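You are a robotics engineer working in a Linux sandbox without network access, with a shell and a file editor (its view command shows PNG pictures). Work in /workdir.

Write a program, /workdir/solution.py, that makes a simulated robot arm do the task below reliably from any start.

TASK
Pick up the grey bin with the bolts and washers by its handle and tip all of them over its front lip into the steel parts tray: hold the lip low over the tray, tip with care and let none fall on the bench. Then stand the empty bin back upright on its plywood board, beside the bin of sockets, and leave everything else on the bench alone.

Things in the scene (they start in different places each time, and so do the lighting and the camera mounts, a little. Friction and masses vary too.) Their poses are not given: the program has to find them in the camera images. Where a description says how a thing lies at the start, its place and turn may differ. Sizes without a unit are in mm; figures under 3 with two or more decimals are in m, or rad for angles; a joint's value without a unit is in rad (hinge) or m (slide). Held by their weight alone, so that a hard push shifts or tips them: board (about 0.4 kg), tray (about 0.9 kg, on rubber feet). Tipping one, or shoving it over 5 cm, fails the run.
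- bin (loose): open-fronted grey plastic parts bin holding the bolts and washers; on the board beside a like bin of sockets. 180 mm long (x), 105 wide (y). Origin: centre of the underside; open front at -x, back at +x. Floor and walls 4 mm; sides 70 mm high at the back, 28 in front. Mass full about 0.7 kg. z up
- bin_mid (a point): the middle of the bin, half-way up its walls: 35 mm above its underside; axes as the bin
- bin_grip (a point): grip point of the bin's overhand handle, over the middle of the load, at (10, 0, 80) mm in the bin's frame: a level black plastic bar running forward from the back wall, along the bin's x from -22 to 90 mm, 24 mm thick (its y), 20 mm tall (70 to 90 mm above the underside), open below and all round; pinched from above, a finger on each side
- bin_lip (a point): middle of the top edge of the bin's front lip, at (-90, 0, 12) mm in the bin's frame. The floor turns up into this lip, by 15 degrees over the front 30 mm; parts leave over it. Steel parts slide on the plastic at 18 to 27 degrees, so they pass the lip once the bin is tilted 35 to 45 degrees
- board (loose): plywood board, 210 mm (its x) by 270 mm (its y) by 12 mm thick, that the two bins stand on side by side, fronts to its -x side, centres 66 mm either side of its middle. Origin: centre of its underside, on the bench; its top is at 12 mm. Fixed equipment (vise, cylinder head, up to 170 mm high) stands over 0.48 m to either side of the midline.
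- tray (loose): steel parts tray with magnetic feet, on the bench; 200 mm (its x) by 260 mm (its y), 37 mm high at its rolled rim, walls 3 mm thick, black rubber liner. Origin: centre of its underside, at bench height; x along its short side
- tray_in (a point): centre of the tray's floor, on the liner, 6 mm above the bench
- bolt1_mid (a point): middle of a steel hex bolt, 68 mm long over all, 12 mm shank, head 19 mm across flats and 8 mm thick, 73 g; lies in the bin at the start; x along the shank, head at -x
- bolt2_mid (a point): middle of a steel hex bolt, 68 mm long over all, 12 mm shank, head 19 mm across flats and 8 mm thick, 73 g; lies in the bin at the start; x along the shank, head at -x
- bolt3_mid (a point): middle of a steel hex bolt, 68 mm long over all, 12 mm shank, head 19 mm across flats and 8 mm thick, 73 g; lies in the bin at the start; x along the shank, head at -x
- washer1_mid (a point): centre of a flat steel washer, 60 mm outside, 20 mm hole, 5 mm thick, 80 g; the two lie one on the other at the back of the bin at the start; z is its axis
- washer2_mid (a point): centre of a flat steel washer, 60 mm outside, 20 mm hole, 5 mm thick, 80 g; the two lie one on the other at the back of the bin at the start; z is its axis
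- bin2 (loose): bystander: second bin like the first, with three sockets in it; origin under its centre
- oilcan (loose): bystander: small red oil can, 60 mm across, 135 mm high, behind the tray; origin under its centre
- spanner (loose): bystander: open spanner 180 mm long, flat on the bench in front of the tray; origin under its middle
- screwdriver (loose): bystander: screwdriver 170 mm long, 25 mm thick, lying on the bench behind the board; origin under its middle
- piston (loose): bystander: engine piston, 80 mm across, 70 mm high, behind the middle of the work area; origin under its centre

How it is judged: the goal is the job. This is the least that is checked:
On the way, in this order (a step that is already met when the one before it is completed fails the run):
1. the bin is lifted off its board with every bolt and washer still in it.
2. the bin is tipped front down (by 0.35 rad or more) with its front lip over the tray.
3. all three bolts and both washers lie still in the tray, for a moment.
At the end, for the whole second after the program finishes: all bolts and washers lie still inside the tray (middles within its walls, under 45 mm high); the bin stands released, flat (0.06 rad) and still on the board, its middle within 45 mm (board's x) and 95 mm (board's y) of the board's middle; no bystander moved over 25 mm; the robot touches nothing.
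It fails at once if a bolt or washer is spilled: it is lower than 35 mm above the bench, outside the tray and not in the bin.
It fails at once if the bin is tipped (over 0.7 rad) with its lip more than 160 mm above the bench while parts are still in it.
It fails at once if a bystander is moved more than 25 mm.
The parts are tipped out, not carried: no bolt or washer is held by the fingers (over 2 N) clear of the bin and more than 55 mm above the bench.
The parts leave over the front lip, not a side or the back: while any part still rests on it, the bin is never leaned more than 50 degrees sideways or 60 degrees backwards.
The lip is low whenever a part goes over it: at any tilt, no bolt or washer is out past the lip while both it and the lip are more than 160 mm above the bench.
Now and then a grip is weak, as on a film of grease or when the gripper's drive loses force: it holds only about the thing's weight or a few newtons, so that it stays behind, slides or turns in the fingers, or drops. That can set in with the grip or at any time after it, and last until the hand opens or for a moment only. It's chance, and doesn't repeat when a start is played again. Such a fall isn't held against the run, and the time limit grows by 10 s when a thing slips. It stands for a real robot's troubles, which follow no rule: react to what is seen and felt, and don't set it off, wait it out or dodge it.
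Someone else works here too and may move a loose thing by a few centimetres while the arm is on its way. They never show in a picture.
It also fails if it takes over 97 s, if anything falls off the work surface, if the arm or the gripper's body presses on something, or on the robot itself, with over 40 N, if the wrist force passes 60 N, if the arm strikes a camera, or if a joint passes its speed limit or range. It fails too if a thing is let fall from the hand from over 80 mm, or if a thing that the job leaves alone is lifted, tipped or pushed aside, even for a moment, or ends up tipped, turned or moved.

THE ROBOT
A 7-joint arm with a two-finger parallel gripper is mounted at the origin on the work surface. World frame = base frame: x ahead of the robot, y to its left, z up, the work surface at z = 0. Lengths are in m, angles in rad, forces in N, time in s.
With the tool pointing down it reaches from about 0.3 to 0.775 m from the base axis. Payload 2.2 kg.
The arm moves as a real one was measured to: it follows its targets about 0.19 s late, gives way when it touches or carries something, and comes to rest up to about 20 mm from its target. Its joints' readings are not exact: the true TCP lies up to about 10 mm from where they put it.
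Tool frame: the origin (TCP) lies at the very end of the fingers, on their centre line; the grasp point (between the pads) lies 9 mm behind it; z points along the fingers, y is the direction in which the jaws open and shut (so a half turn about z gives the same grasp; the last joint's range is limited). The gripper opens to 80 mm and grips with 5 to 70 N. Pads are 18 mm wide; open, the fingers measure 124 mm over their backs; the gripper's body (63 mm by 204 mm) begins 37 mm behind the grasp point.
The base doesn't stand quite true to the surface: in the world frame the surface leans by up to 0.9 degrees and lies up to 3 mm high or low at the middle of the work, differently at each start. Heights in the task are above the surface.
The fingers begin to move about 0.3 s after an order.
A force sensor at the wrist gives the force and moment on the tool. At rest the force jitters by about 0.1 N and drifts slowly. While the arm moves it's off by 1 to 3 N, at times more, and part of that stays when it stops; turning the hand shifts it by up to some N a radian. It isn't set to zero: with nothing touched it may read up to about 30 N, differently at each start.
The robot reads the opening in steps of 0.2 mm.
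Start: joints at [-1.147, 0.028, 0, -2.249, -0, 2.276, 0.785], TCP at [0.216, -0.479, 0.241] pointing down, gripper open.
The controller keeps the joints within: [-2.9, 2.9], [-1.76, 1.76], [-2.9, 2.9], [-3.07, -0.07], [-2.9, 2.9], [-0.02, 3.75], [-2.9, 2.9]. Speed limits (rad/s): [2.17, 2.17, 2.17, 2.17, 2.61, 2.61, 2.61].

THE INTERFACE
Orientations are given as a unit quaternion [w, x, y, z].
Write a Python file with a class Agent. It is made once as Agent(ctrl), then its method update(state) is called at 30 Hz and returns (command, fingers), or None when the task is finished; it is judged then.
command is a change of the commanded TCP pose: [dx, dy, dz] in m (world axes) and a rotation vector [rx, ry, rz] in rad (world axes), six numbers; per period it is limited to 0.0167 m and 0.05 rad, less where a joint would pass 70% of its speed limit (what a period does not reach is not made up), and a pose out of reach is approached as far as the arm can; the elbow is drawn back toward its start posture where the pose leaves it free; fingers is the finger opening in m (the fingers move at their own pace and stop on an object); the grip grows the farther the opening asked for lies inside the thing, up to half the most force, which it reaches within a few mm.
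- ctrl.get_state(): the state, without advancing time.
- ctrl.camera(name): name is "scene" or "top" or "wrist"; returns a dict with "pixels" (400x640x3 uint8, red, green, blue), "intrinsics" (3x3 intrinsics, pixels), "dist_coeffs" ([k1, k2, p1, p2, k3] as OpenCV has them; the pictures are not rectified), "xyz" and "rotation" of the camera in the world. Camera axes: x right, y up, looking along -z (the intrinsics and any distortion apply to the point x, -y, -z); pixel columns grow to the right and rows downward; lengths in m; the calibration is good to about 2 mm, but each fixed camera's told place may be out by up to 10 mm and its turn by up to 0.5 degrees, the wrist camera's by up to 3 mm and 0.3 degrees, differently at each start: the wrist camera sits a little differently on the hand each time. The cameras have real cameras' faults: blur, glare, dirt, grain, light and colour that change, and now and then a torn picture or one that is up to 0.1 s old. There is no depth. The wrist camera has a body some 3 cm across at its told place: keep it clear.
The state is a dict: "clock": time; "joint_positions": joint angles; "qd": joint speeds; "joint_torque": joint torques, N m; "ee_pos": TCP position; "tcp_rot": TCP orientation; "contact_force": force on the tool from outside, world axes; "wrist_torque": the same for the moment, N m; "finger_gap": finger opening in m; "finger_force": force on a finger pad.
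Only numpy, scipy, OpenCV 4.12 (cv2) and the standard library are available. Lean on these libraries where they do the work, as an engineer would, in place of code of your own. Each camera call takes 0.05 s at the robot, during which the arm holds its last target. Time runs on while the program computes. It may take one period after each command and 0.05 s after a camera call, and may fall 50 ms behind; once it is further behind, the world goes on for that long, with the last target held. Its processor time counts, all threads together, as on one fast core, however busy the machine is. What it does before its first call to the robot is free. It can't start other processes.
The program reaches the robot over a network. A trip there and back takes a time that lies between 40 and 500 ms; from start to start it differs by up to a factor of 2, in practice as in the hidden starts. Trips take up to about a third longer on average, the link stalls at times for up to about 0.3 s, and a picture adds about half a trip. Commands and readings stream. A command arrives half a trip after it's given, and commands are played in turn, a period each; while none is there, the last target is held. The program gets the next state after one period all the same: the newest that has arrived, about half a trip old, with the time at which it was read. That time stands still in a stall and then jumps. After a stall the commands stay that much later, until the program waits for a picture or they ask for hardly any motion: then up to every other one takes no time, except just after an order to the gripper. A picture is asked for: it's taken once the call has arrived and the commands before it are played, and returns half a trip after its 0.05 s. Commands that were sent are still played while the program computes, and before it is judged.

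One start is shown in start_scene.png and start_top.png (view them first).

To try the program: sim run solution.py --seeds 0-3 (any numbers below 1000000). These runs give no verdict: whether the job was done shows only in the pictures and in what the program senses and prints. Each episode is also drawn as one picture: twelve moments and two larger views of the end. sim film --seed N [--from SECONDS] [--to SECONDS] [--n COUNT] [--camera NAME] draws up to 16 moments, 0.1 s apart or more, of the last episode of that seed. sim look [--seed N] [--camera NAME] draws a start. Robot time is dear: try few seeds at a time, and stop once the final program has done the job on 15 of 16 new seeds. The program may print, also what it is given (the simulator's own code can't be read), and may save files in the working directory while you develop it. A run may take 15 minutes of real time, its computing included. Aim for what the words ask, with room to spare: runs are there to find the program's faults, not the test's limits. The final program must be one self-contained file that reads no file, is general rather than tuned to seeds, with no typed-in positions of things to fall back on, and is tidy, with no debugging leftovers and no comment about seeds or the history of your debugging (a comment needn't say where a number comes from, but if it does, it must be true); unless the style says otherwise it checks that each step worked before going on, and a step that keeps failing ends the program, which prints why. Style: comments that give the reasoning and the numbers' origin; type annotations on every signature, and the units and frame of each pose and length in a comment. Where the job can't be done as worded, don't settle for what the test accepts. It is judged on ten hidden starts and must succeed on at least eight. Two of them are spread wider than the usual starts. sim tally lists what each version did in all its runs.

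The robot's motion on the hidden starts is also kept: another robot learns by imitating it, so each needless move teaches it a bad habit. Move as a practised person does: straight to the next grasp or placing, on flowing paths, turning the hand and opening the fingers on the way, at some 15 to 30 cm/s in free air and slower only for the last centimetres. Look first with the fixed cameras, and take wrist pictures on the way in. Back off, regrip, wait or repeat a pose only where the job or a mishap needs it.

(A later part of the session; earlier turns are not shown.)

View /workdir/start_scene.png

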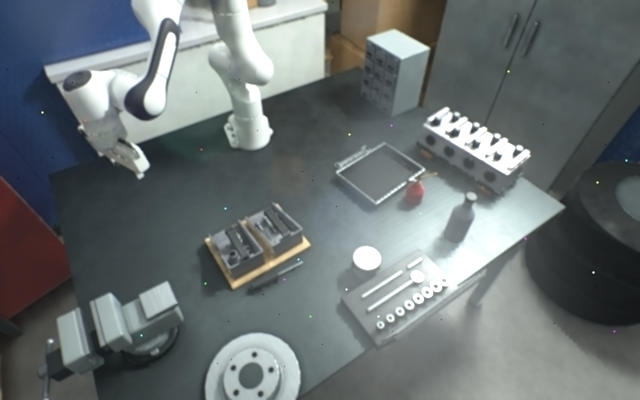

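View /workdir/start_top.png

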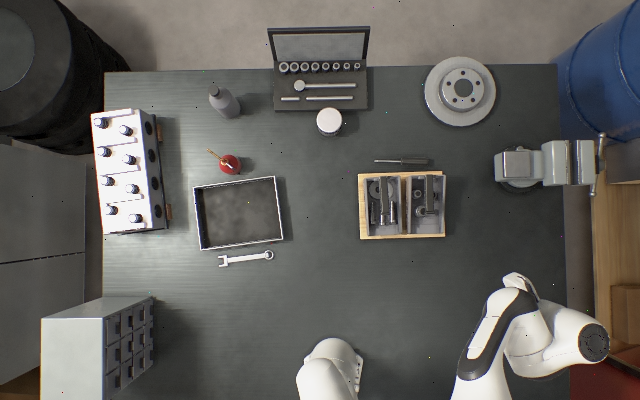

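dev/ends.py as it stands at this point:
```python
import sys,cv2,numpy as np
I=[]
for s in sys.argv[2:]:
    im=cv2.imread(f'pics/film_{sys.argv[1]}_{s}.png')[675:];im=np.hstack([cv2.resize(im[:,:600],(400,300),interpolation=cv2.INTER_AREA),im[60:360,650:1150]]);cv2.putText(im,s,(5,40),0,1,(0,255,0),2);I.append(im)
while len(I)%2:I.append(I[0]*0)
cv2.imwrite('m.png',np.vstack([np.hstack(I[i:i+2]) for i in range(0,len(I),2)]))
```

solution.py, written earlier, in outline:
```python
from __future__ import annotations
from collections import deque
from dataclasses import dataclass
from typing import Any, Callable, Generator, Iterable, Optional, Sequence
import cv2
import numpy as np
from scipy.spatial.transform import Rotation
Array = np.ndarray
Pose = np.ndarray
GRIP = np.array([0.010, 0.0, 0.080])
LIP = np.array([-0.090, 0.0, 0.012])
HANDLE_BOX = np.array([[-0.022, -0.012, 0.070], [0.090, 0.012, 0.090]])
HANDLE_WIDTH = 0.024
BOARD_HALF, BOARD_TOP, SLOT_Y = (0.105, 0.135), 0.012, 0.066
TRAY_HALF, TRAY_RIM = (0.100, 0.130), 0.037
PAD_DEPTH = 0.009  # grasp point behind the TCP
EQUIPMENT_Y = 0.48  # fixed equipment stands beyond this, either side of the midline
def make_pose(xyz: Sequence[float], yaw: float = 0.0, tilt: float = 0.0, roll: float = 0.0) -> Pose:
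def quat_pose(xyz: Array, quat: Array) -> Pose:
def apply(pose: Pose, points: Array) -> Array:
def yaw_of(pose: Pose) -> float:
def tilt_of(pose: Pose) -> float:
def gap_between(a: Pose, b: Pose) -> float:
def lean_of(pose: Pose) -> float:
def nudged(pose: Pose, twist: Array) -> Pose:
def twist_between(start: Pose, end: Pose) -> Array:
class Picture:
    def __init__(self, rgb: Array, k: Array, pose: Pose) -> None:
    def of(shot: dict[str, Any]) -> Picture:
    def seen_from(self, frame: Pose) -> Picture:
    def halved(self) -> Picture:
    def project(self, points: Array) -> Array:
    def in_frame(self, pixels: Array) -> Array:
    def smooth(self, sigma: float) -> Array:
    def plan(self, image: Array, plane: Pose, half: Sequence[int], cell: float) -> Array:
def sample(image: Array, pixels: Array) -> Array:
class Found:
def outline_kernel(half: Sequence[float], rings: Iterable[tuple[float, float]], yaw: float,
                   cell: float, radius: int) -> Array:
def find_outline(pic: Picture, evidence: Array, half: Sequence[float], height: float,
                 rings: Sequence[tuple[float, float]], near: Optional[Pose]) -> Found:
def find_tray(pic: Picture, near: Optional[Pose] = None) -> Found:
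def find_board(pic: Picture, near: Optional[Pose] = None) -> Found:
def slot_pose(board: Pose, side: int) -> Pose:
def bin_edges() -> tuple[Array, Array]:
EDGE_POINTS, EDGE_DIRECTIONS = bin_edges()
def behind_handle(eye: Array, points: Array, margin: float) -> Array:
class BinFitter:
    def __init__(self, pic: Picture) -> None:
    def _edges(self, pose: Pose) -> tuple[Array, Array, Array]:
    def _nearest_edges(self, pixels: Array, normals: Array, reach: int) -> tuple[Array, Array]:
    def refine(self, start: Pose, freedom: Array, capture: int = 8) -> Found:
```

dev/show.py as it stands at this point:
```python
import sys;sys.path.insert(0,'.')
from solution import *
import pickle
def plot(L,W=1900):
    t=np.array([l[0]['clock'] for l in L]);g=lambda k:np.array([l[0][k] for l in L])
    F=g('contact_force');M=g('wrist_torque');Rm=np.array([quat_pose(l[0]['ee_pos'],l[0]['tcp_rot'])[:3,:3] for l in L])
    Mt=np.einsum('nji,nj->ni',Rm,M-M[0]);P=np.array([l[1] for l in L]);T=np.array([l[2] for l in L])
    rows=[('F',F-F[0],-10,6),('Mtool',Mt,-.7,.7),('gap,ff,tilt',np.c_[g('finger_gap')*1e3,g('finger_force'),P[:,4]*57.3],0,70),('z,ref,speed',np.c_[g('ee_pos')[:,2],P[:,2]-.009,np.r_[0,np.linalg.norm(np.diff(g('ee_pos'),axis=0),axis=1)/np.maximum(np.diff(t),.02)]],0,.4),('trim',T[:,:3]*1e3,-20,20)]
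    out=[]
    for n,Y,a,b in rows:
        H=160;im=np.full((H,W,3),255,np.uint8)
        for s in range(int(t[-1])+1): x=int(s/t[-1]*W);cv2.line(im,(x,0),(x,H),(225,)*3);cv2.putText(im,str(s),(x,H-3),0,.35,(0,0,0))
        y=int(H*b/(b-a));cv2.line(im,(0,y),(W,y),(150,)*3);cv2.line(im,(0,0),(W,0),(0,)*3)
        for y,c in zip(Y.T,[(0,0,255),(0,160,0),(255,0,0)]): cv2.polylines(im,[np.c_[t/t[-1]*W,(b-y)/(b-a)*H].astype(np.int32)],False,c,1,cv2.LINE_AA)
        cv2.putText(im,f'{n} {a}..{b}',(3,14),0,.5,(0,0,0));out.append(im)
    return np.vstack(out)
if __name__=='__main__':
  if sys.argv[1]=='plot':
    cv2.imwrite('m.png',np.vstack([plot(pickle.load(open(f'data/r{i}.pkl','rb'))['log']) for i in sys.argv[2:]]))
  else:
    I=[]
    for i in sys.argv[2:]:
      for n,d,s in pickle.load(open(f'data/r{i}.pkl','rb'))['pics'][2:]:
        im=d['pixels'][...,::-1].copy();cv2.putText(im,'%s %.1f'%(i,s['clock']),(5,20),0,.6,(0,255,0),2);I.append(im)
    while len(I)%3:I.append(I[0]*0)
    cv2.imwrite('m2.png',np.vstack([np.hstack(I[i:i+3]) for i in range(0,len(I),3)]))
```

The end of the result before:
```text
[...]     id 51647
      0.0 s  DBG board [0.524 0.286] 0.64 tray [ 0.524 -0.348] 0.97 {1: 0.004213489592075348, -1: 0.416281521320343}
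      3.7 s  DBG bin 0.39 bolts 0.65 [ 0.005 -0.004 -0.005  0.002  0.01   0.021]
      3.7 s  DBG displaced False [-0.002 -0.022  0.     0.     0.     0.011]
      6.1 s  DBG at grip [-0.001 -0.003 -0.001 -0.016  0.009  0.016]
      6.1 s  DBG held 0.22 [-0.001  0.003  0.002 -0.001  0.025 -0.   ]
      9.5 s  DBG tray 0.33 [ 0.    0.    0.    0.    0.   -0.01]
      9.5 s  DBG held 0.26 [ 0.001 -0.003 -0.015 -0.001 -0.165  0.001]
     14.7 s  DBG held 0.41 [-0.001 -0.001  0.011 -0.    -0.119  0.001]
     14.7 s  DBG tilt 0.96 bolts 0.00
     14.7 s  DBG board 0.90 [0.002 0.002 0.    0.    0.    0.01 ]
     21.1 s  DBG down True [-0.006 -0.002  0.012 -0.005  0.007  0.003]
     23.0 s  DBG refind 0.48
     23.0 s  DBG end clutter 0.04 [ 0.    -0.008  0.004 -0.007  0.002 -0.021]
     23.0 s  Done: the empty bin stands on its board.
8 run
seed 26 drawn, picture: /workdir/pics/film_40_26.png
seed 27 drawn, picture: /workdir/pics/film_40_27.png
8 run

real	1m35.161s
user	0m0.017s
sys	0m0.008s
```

```bash
cd /workdir; python3 dev/ends.py 40 20 21 22 23 24 25 26 27; cp m.png m3.png; sed -i 's/from solution import \*/from solution import */' dev/show.py; python3 dev/show.py plot 92036 51647; python3 - <<'E'
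import sys;sys.path.insert(0,'.')
from solution import *
import pickle
I=[]
for i in ['92036','44728','58567','51647']:
    P=[p for p in pickle.load(open(f'data/r{i}.pkl','rb'))['pics'] if p[0]=='wrist']
    I.append(np.hstack([cv2.resize(p[1]['pixels'][...,::-1],None,fx=.75,fy=.75,interpolation=cv2.INTER_AREA) for p in P[:4]]))
cv2.imwrite('m2.png',np.vstack(I))
E
```

View /workdir/m3.png

View /workdir/m.png

View /workdir/m2.png

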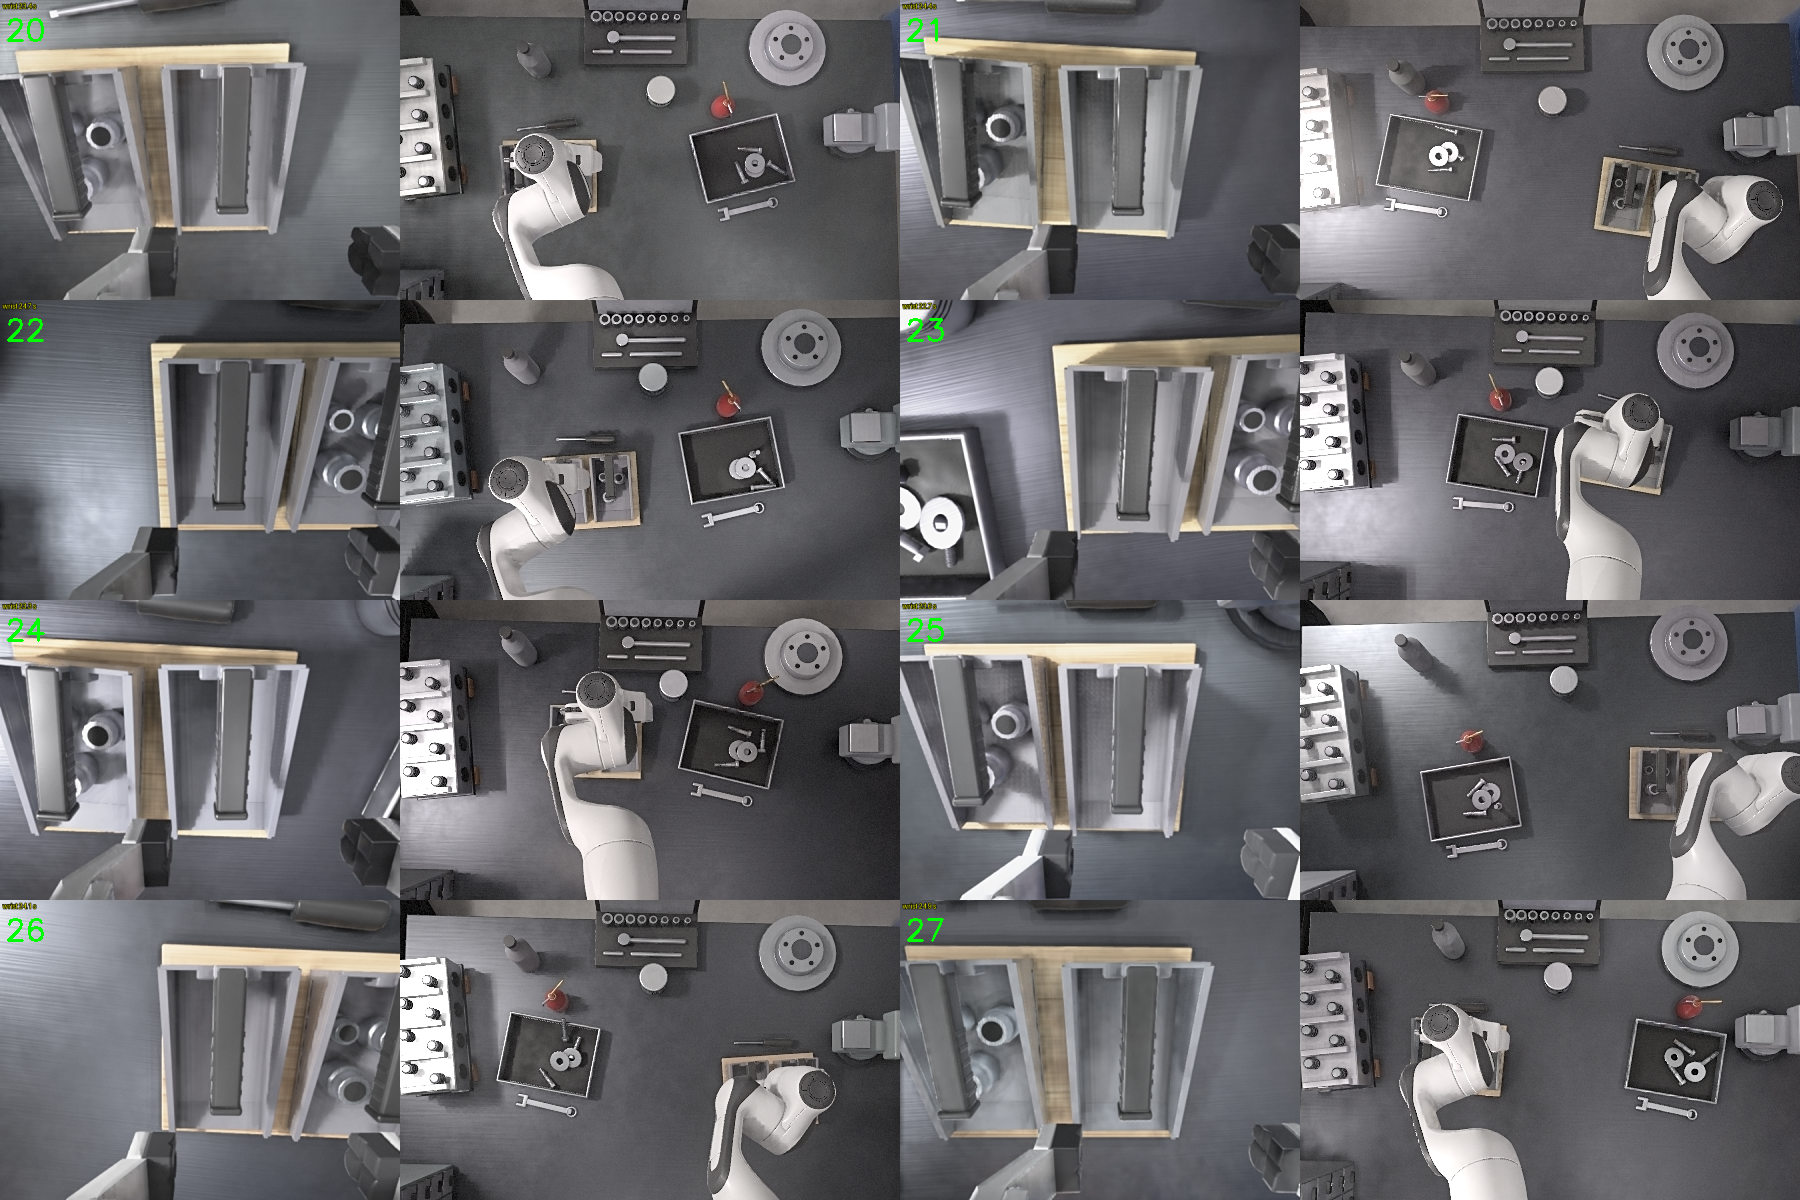

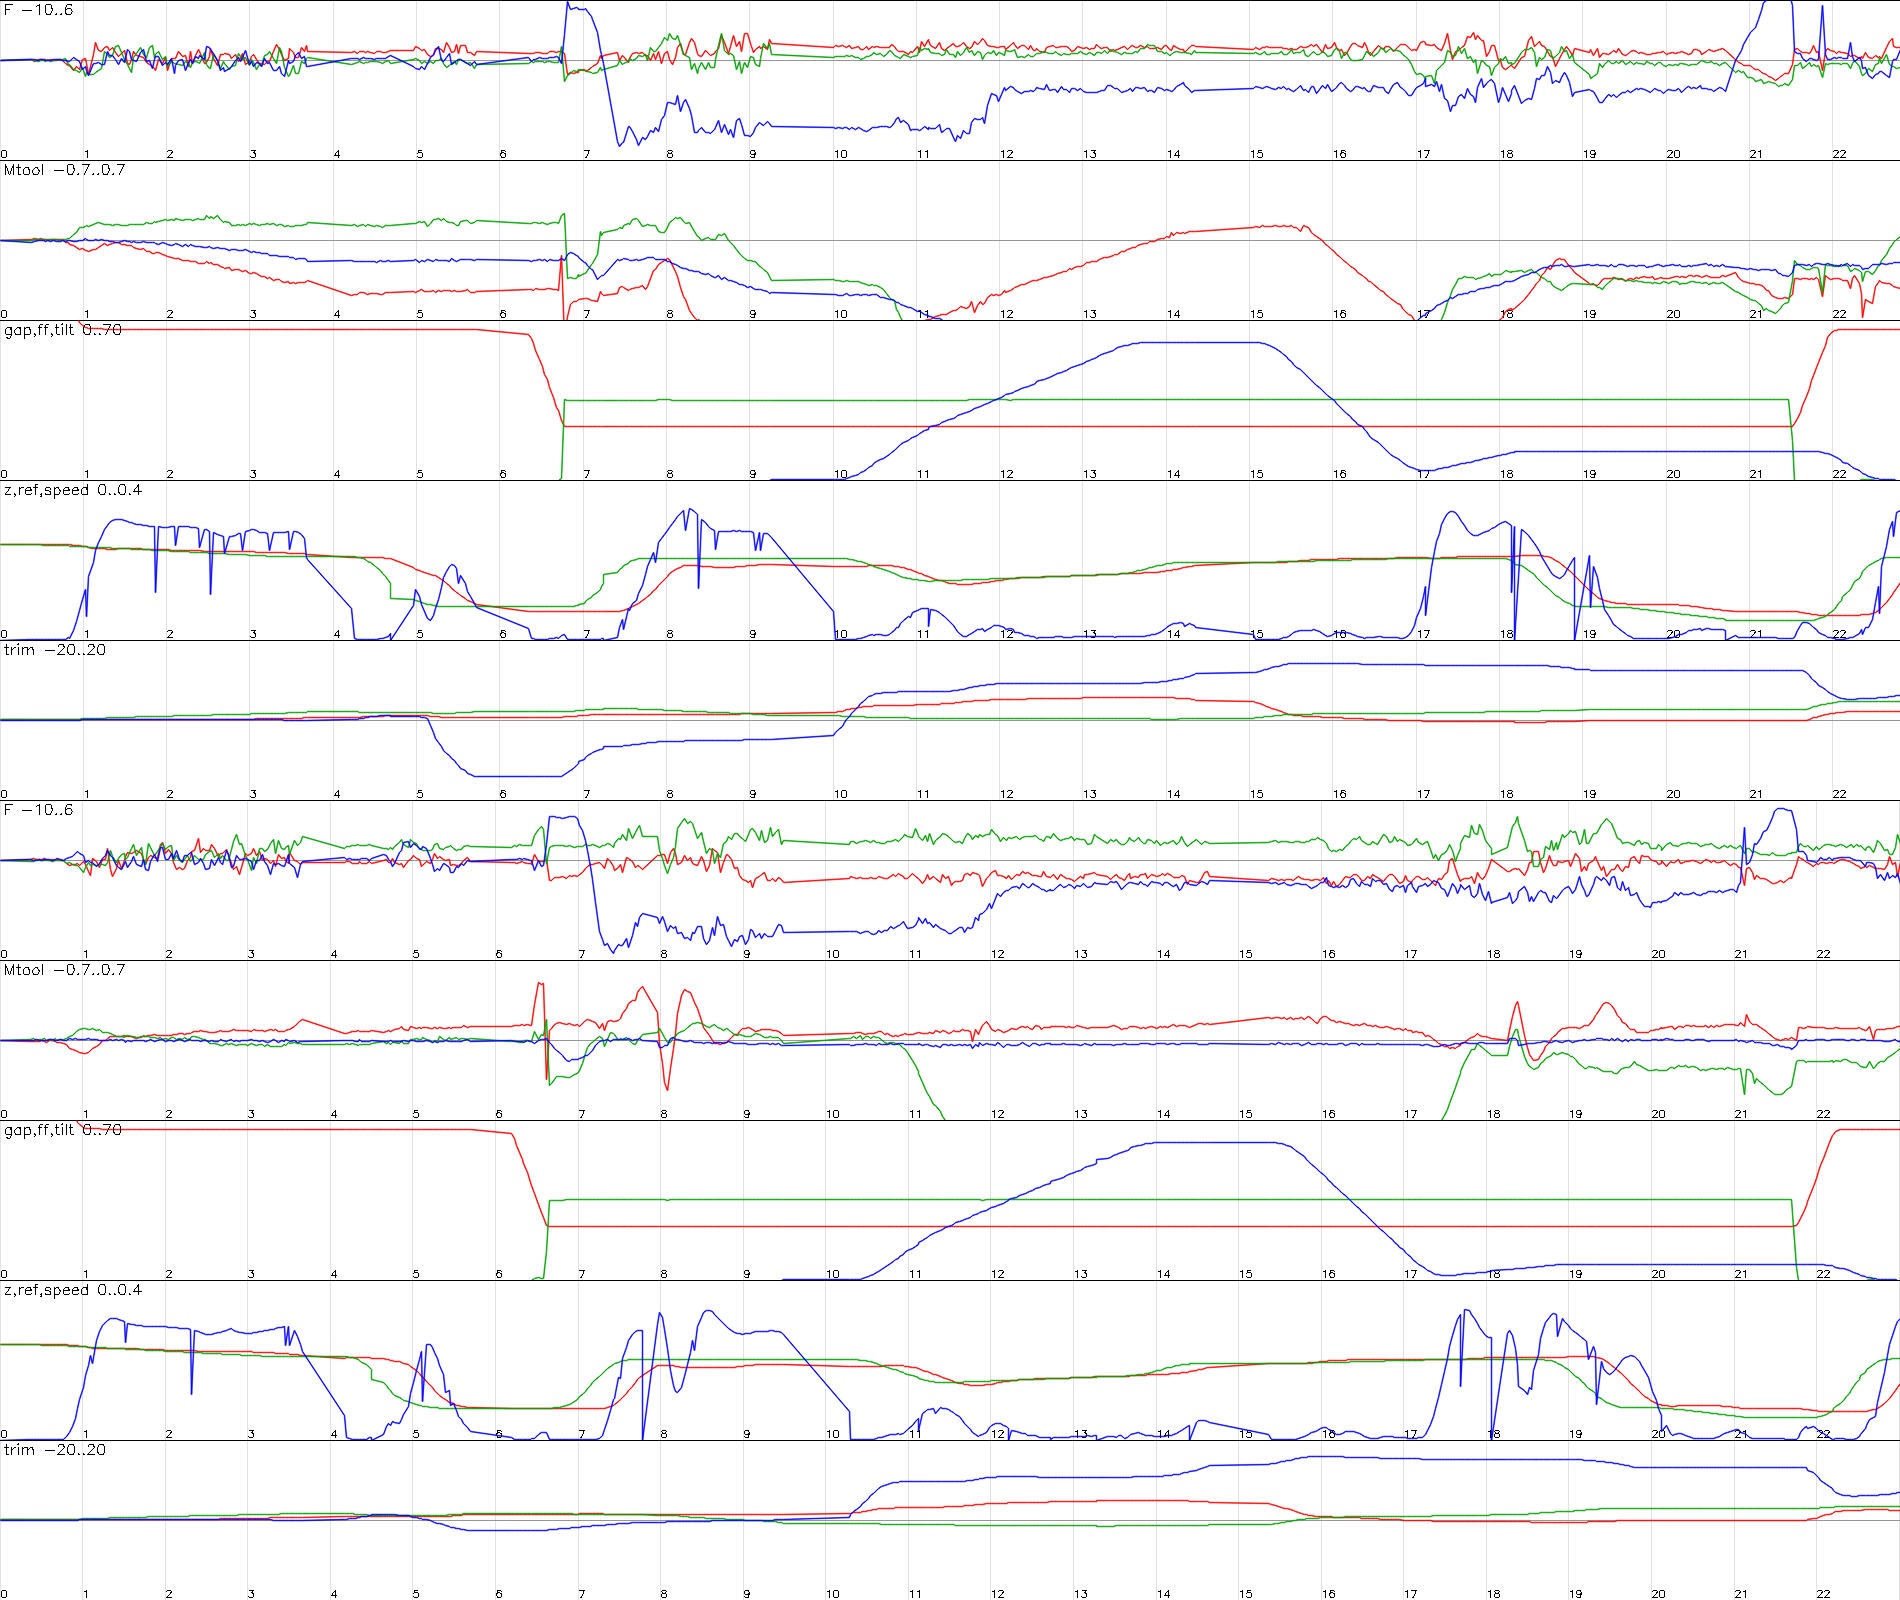

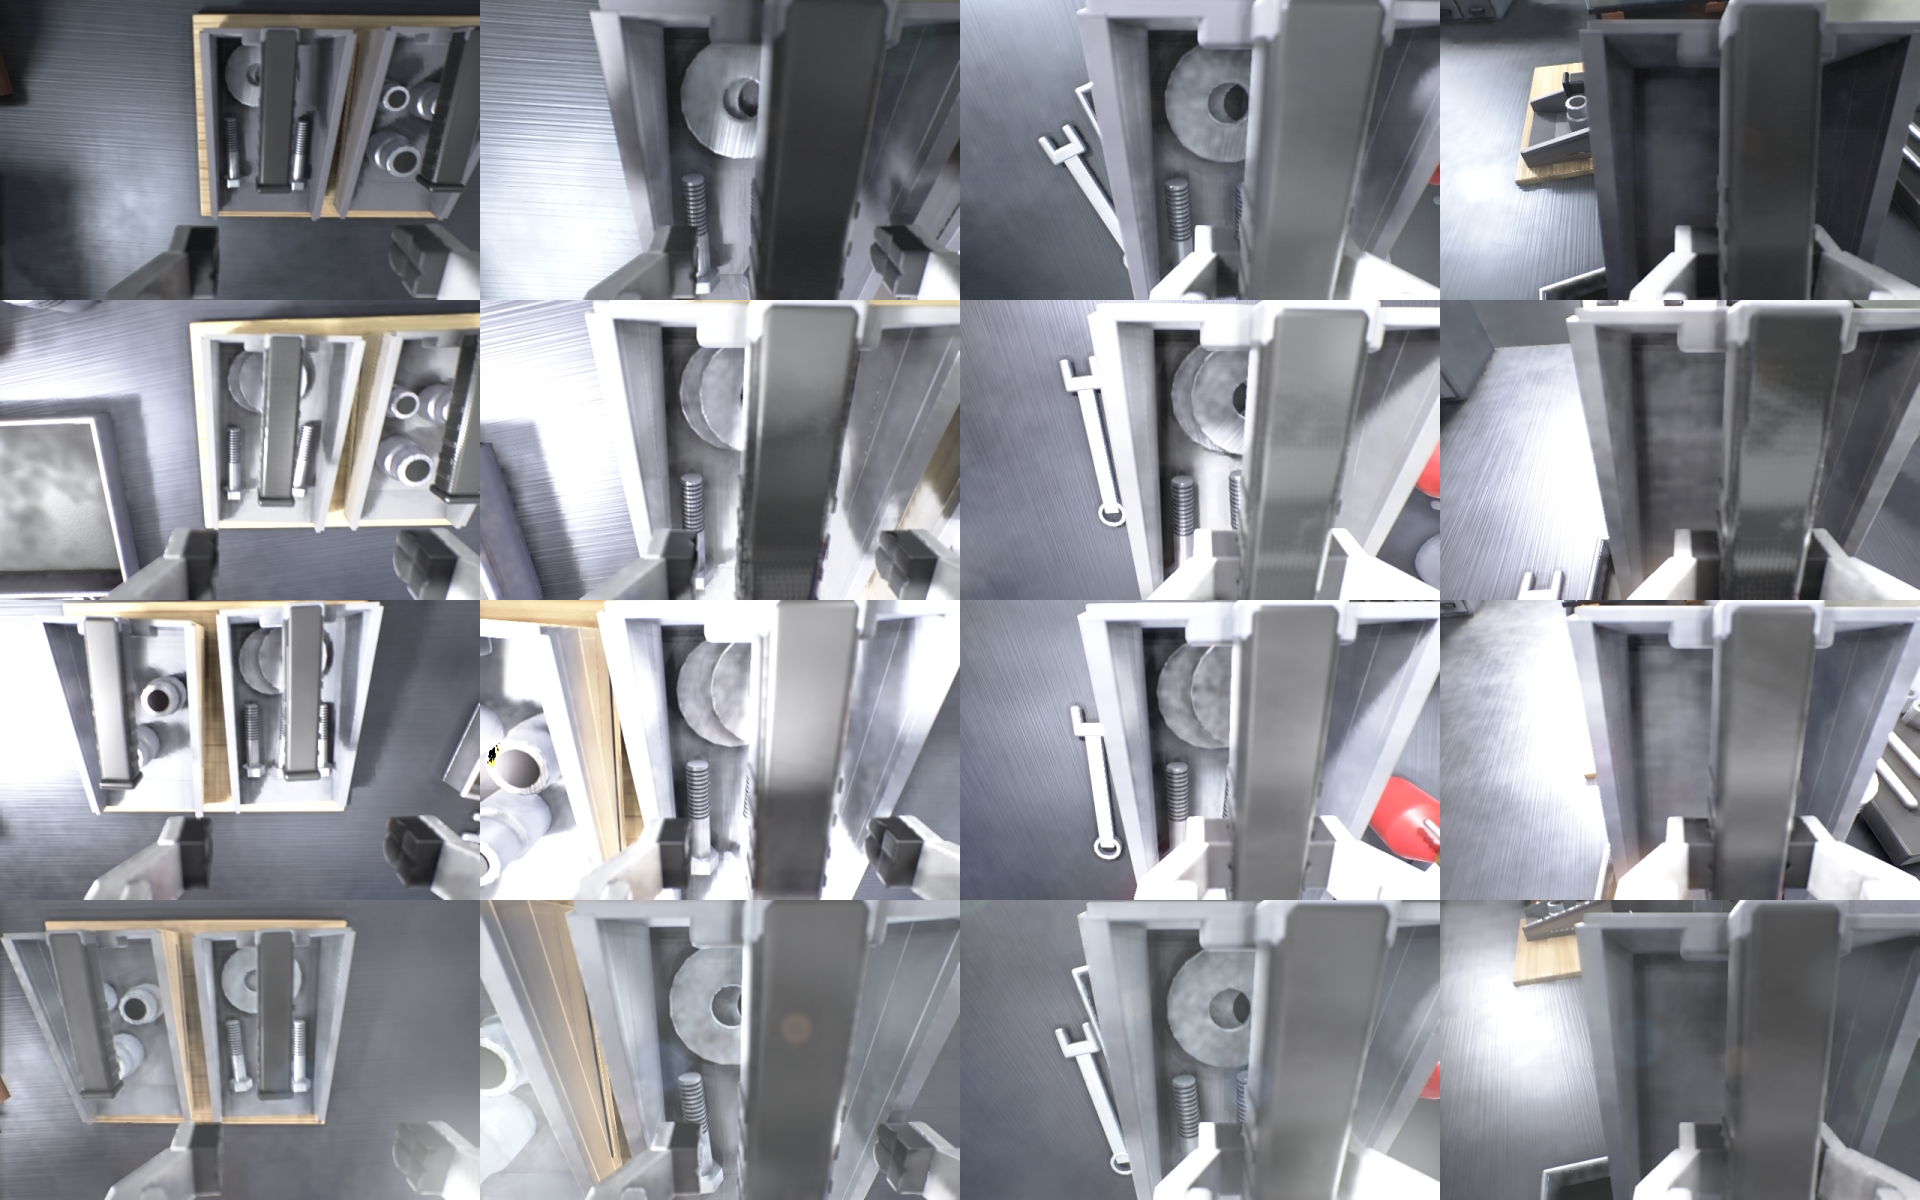

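```bash
cd /workdir; sim film --seed 25 --from 10 --to 14.5 --n 16 --camera scene; python3 - <<'E'
import cv2,numpy as np
I=[]
for f,(x,y) in (('40_22',(335,165)),('40_25',(175,198)),('32_1',(315,195)),('40_21',(135,158))):
    im=cv2.imread(f'pics/film_{f}.png')[675+60:,650:];I.append(cv2.resize(im[y-55:y+55,x-60:x+60],None,fx=4,fy=4,interpolation=cv2.INTER_CUBIC))
cv2.imwrite('m.png',np.hstack(I))
E
cat > dev/t5.py <<'E'
import sys;sys.path.insert(0,'.')
from solution import *
import pickle,glob
np.set_printoptions(precision=1,suppress=True,linewidth=170)
I=[]
for i in ['44728','51647','58567','92036']:
    P=[p for p in pickle.load(open(f'data/r{i}.pkl','rb'))['pics'] if p[0]=='wrist']
    g=bin_at(levelled(place_of(quat_pose(P[1][2]['ee_pos'],P[1][2]['tcp_rot'])@np.linalg.inv(make_pose(GRIP)@TOOL_IN_GRIP))))
    p=Picture.of(P[0][1]);f=find_standing_bin(p,g);F=BinFitter(p);ray=p.pose[:3,3]-apply(f.pose,np.array([0,0,.05]));ray/=ray[2]
    R=[F.refine(nudged(f.pose@make_pose((dx,dy,0)),np.r_[ray*dz,0,0,0]),np.array([0.02, 0.02, 0.01, 0.01, 0.01, 0.1]),4) for dx in spread(.008,.004) for dy in spread(.003,.003) for dz in spread(.015,.005)]
    R.sort(key=lambda r:-r.score);print(i,'%.2f'%f.score,twist_between(g,f.pose)*1e3)
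    for r in R[:40:8]:print('    %.2f'%r.score,twist_between(g,r.pose)*1e3)
    for x in (f,R[0]):
        im=cv2.resize(p.rgb[...,::-1],None,fx=2,fy=2,interpolation=cv2.INTER_CUBIC)
        for u in p.project(apply(x.pose,EDGE_POINTS))*2+.5: cv2.circle(im,tuple(np.round(np.clip(u,-2999,2999)*8).astype(int)),10,(0,0,255),-1,cv2.LINE_AA,3)
        I.append(im[:660,500:1080])
cv2.imwrite('m2.png',np.vstack([np.hstack(I[0:6:2]),np.hstack(I[1:6:2])]))
E
python3 dev/t5.py
```

View /workdir/m.png

View /workdir/m2.png

```text
picture: /workdir/pics/part_0_25.png
44728 0.30 [  1.6   3.7   1.8  -6.4  -5.4 -17.4]
    0.38 [  1.8   3.7   3.4 -11.5 -13.8 -10.1]
    0.31 [ -3.6   5.    2.7  -5.8   0.1 -10.1]
    0.30 [ -0.    2.5  16.7 -10.6  -4.6 -10.3]
    0.28 [ -7.2   5.6   1.7  -7.1  -8.3 -11.6]
    0.28 [ -4.2   1.9  -5.8  -9.6 -10.5 -24.2]
51647 0.39 [ -0.6   2.3  -0.7   1.3  10.5 -14.7]
    0.41 [  2.8   5.4   9.3  -2.5 -11.2   0.7]
    0.36 [ -4.9   2.5  -1.8   2.1   9.8 -12.9]
    0.35 [10.3  5.5 13.1 -1.5  6.8 -5. ]
    0.33 [  6.6   1.7   0.3  -0.7  11.8 -11.8]
    0.31 [ 5.4  5.7 12.  -1.   5.6 -5.1]
58567 0.38 [ 3.3  2.  -2.2  3.6 -6.2  6.9]
    0.40 [  2.4   0.6  11.1  -1.7 -16.2   4.6]
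    0.36 [ 15.    1.2  14.6  -4.3 -12.7   5.4]
    0.35 [ 10.3   1.   13.4  -3.7 -11.3   4. ]
    0.33 [-7.1  0.9 -7.3  4.3 -6.3  1.4]
    0.32 [ 4.   2.8 -8.9  4.  -2.2 12.2]
92036 0.45 [  1.9   1.9   9.4   1.8 -15.   -8.4]
    0.51 [  2.8   1.9  10.4   0.1 -17.4  -9.5]
    0.42 [ 11.5   2.4  12.6  -1.3 -16.1  -8.7]
    0.39 [-3.1  1.7  9.7  4.6 -8.1 -8.4]
    0.38 [-3.3  1.7  9.8  4.7 -9.5 -7.1]
    0.37 [  5.1   7.   24.7   1.5 -12.5 -12.2]
```

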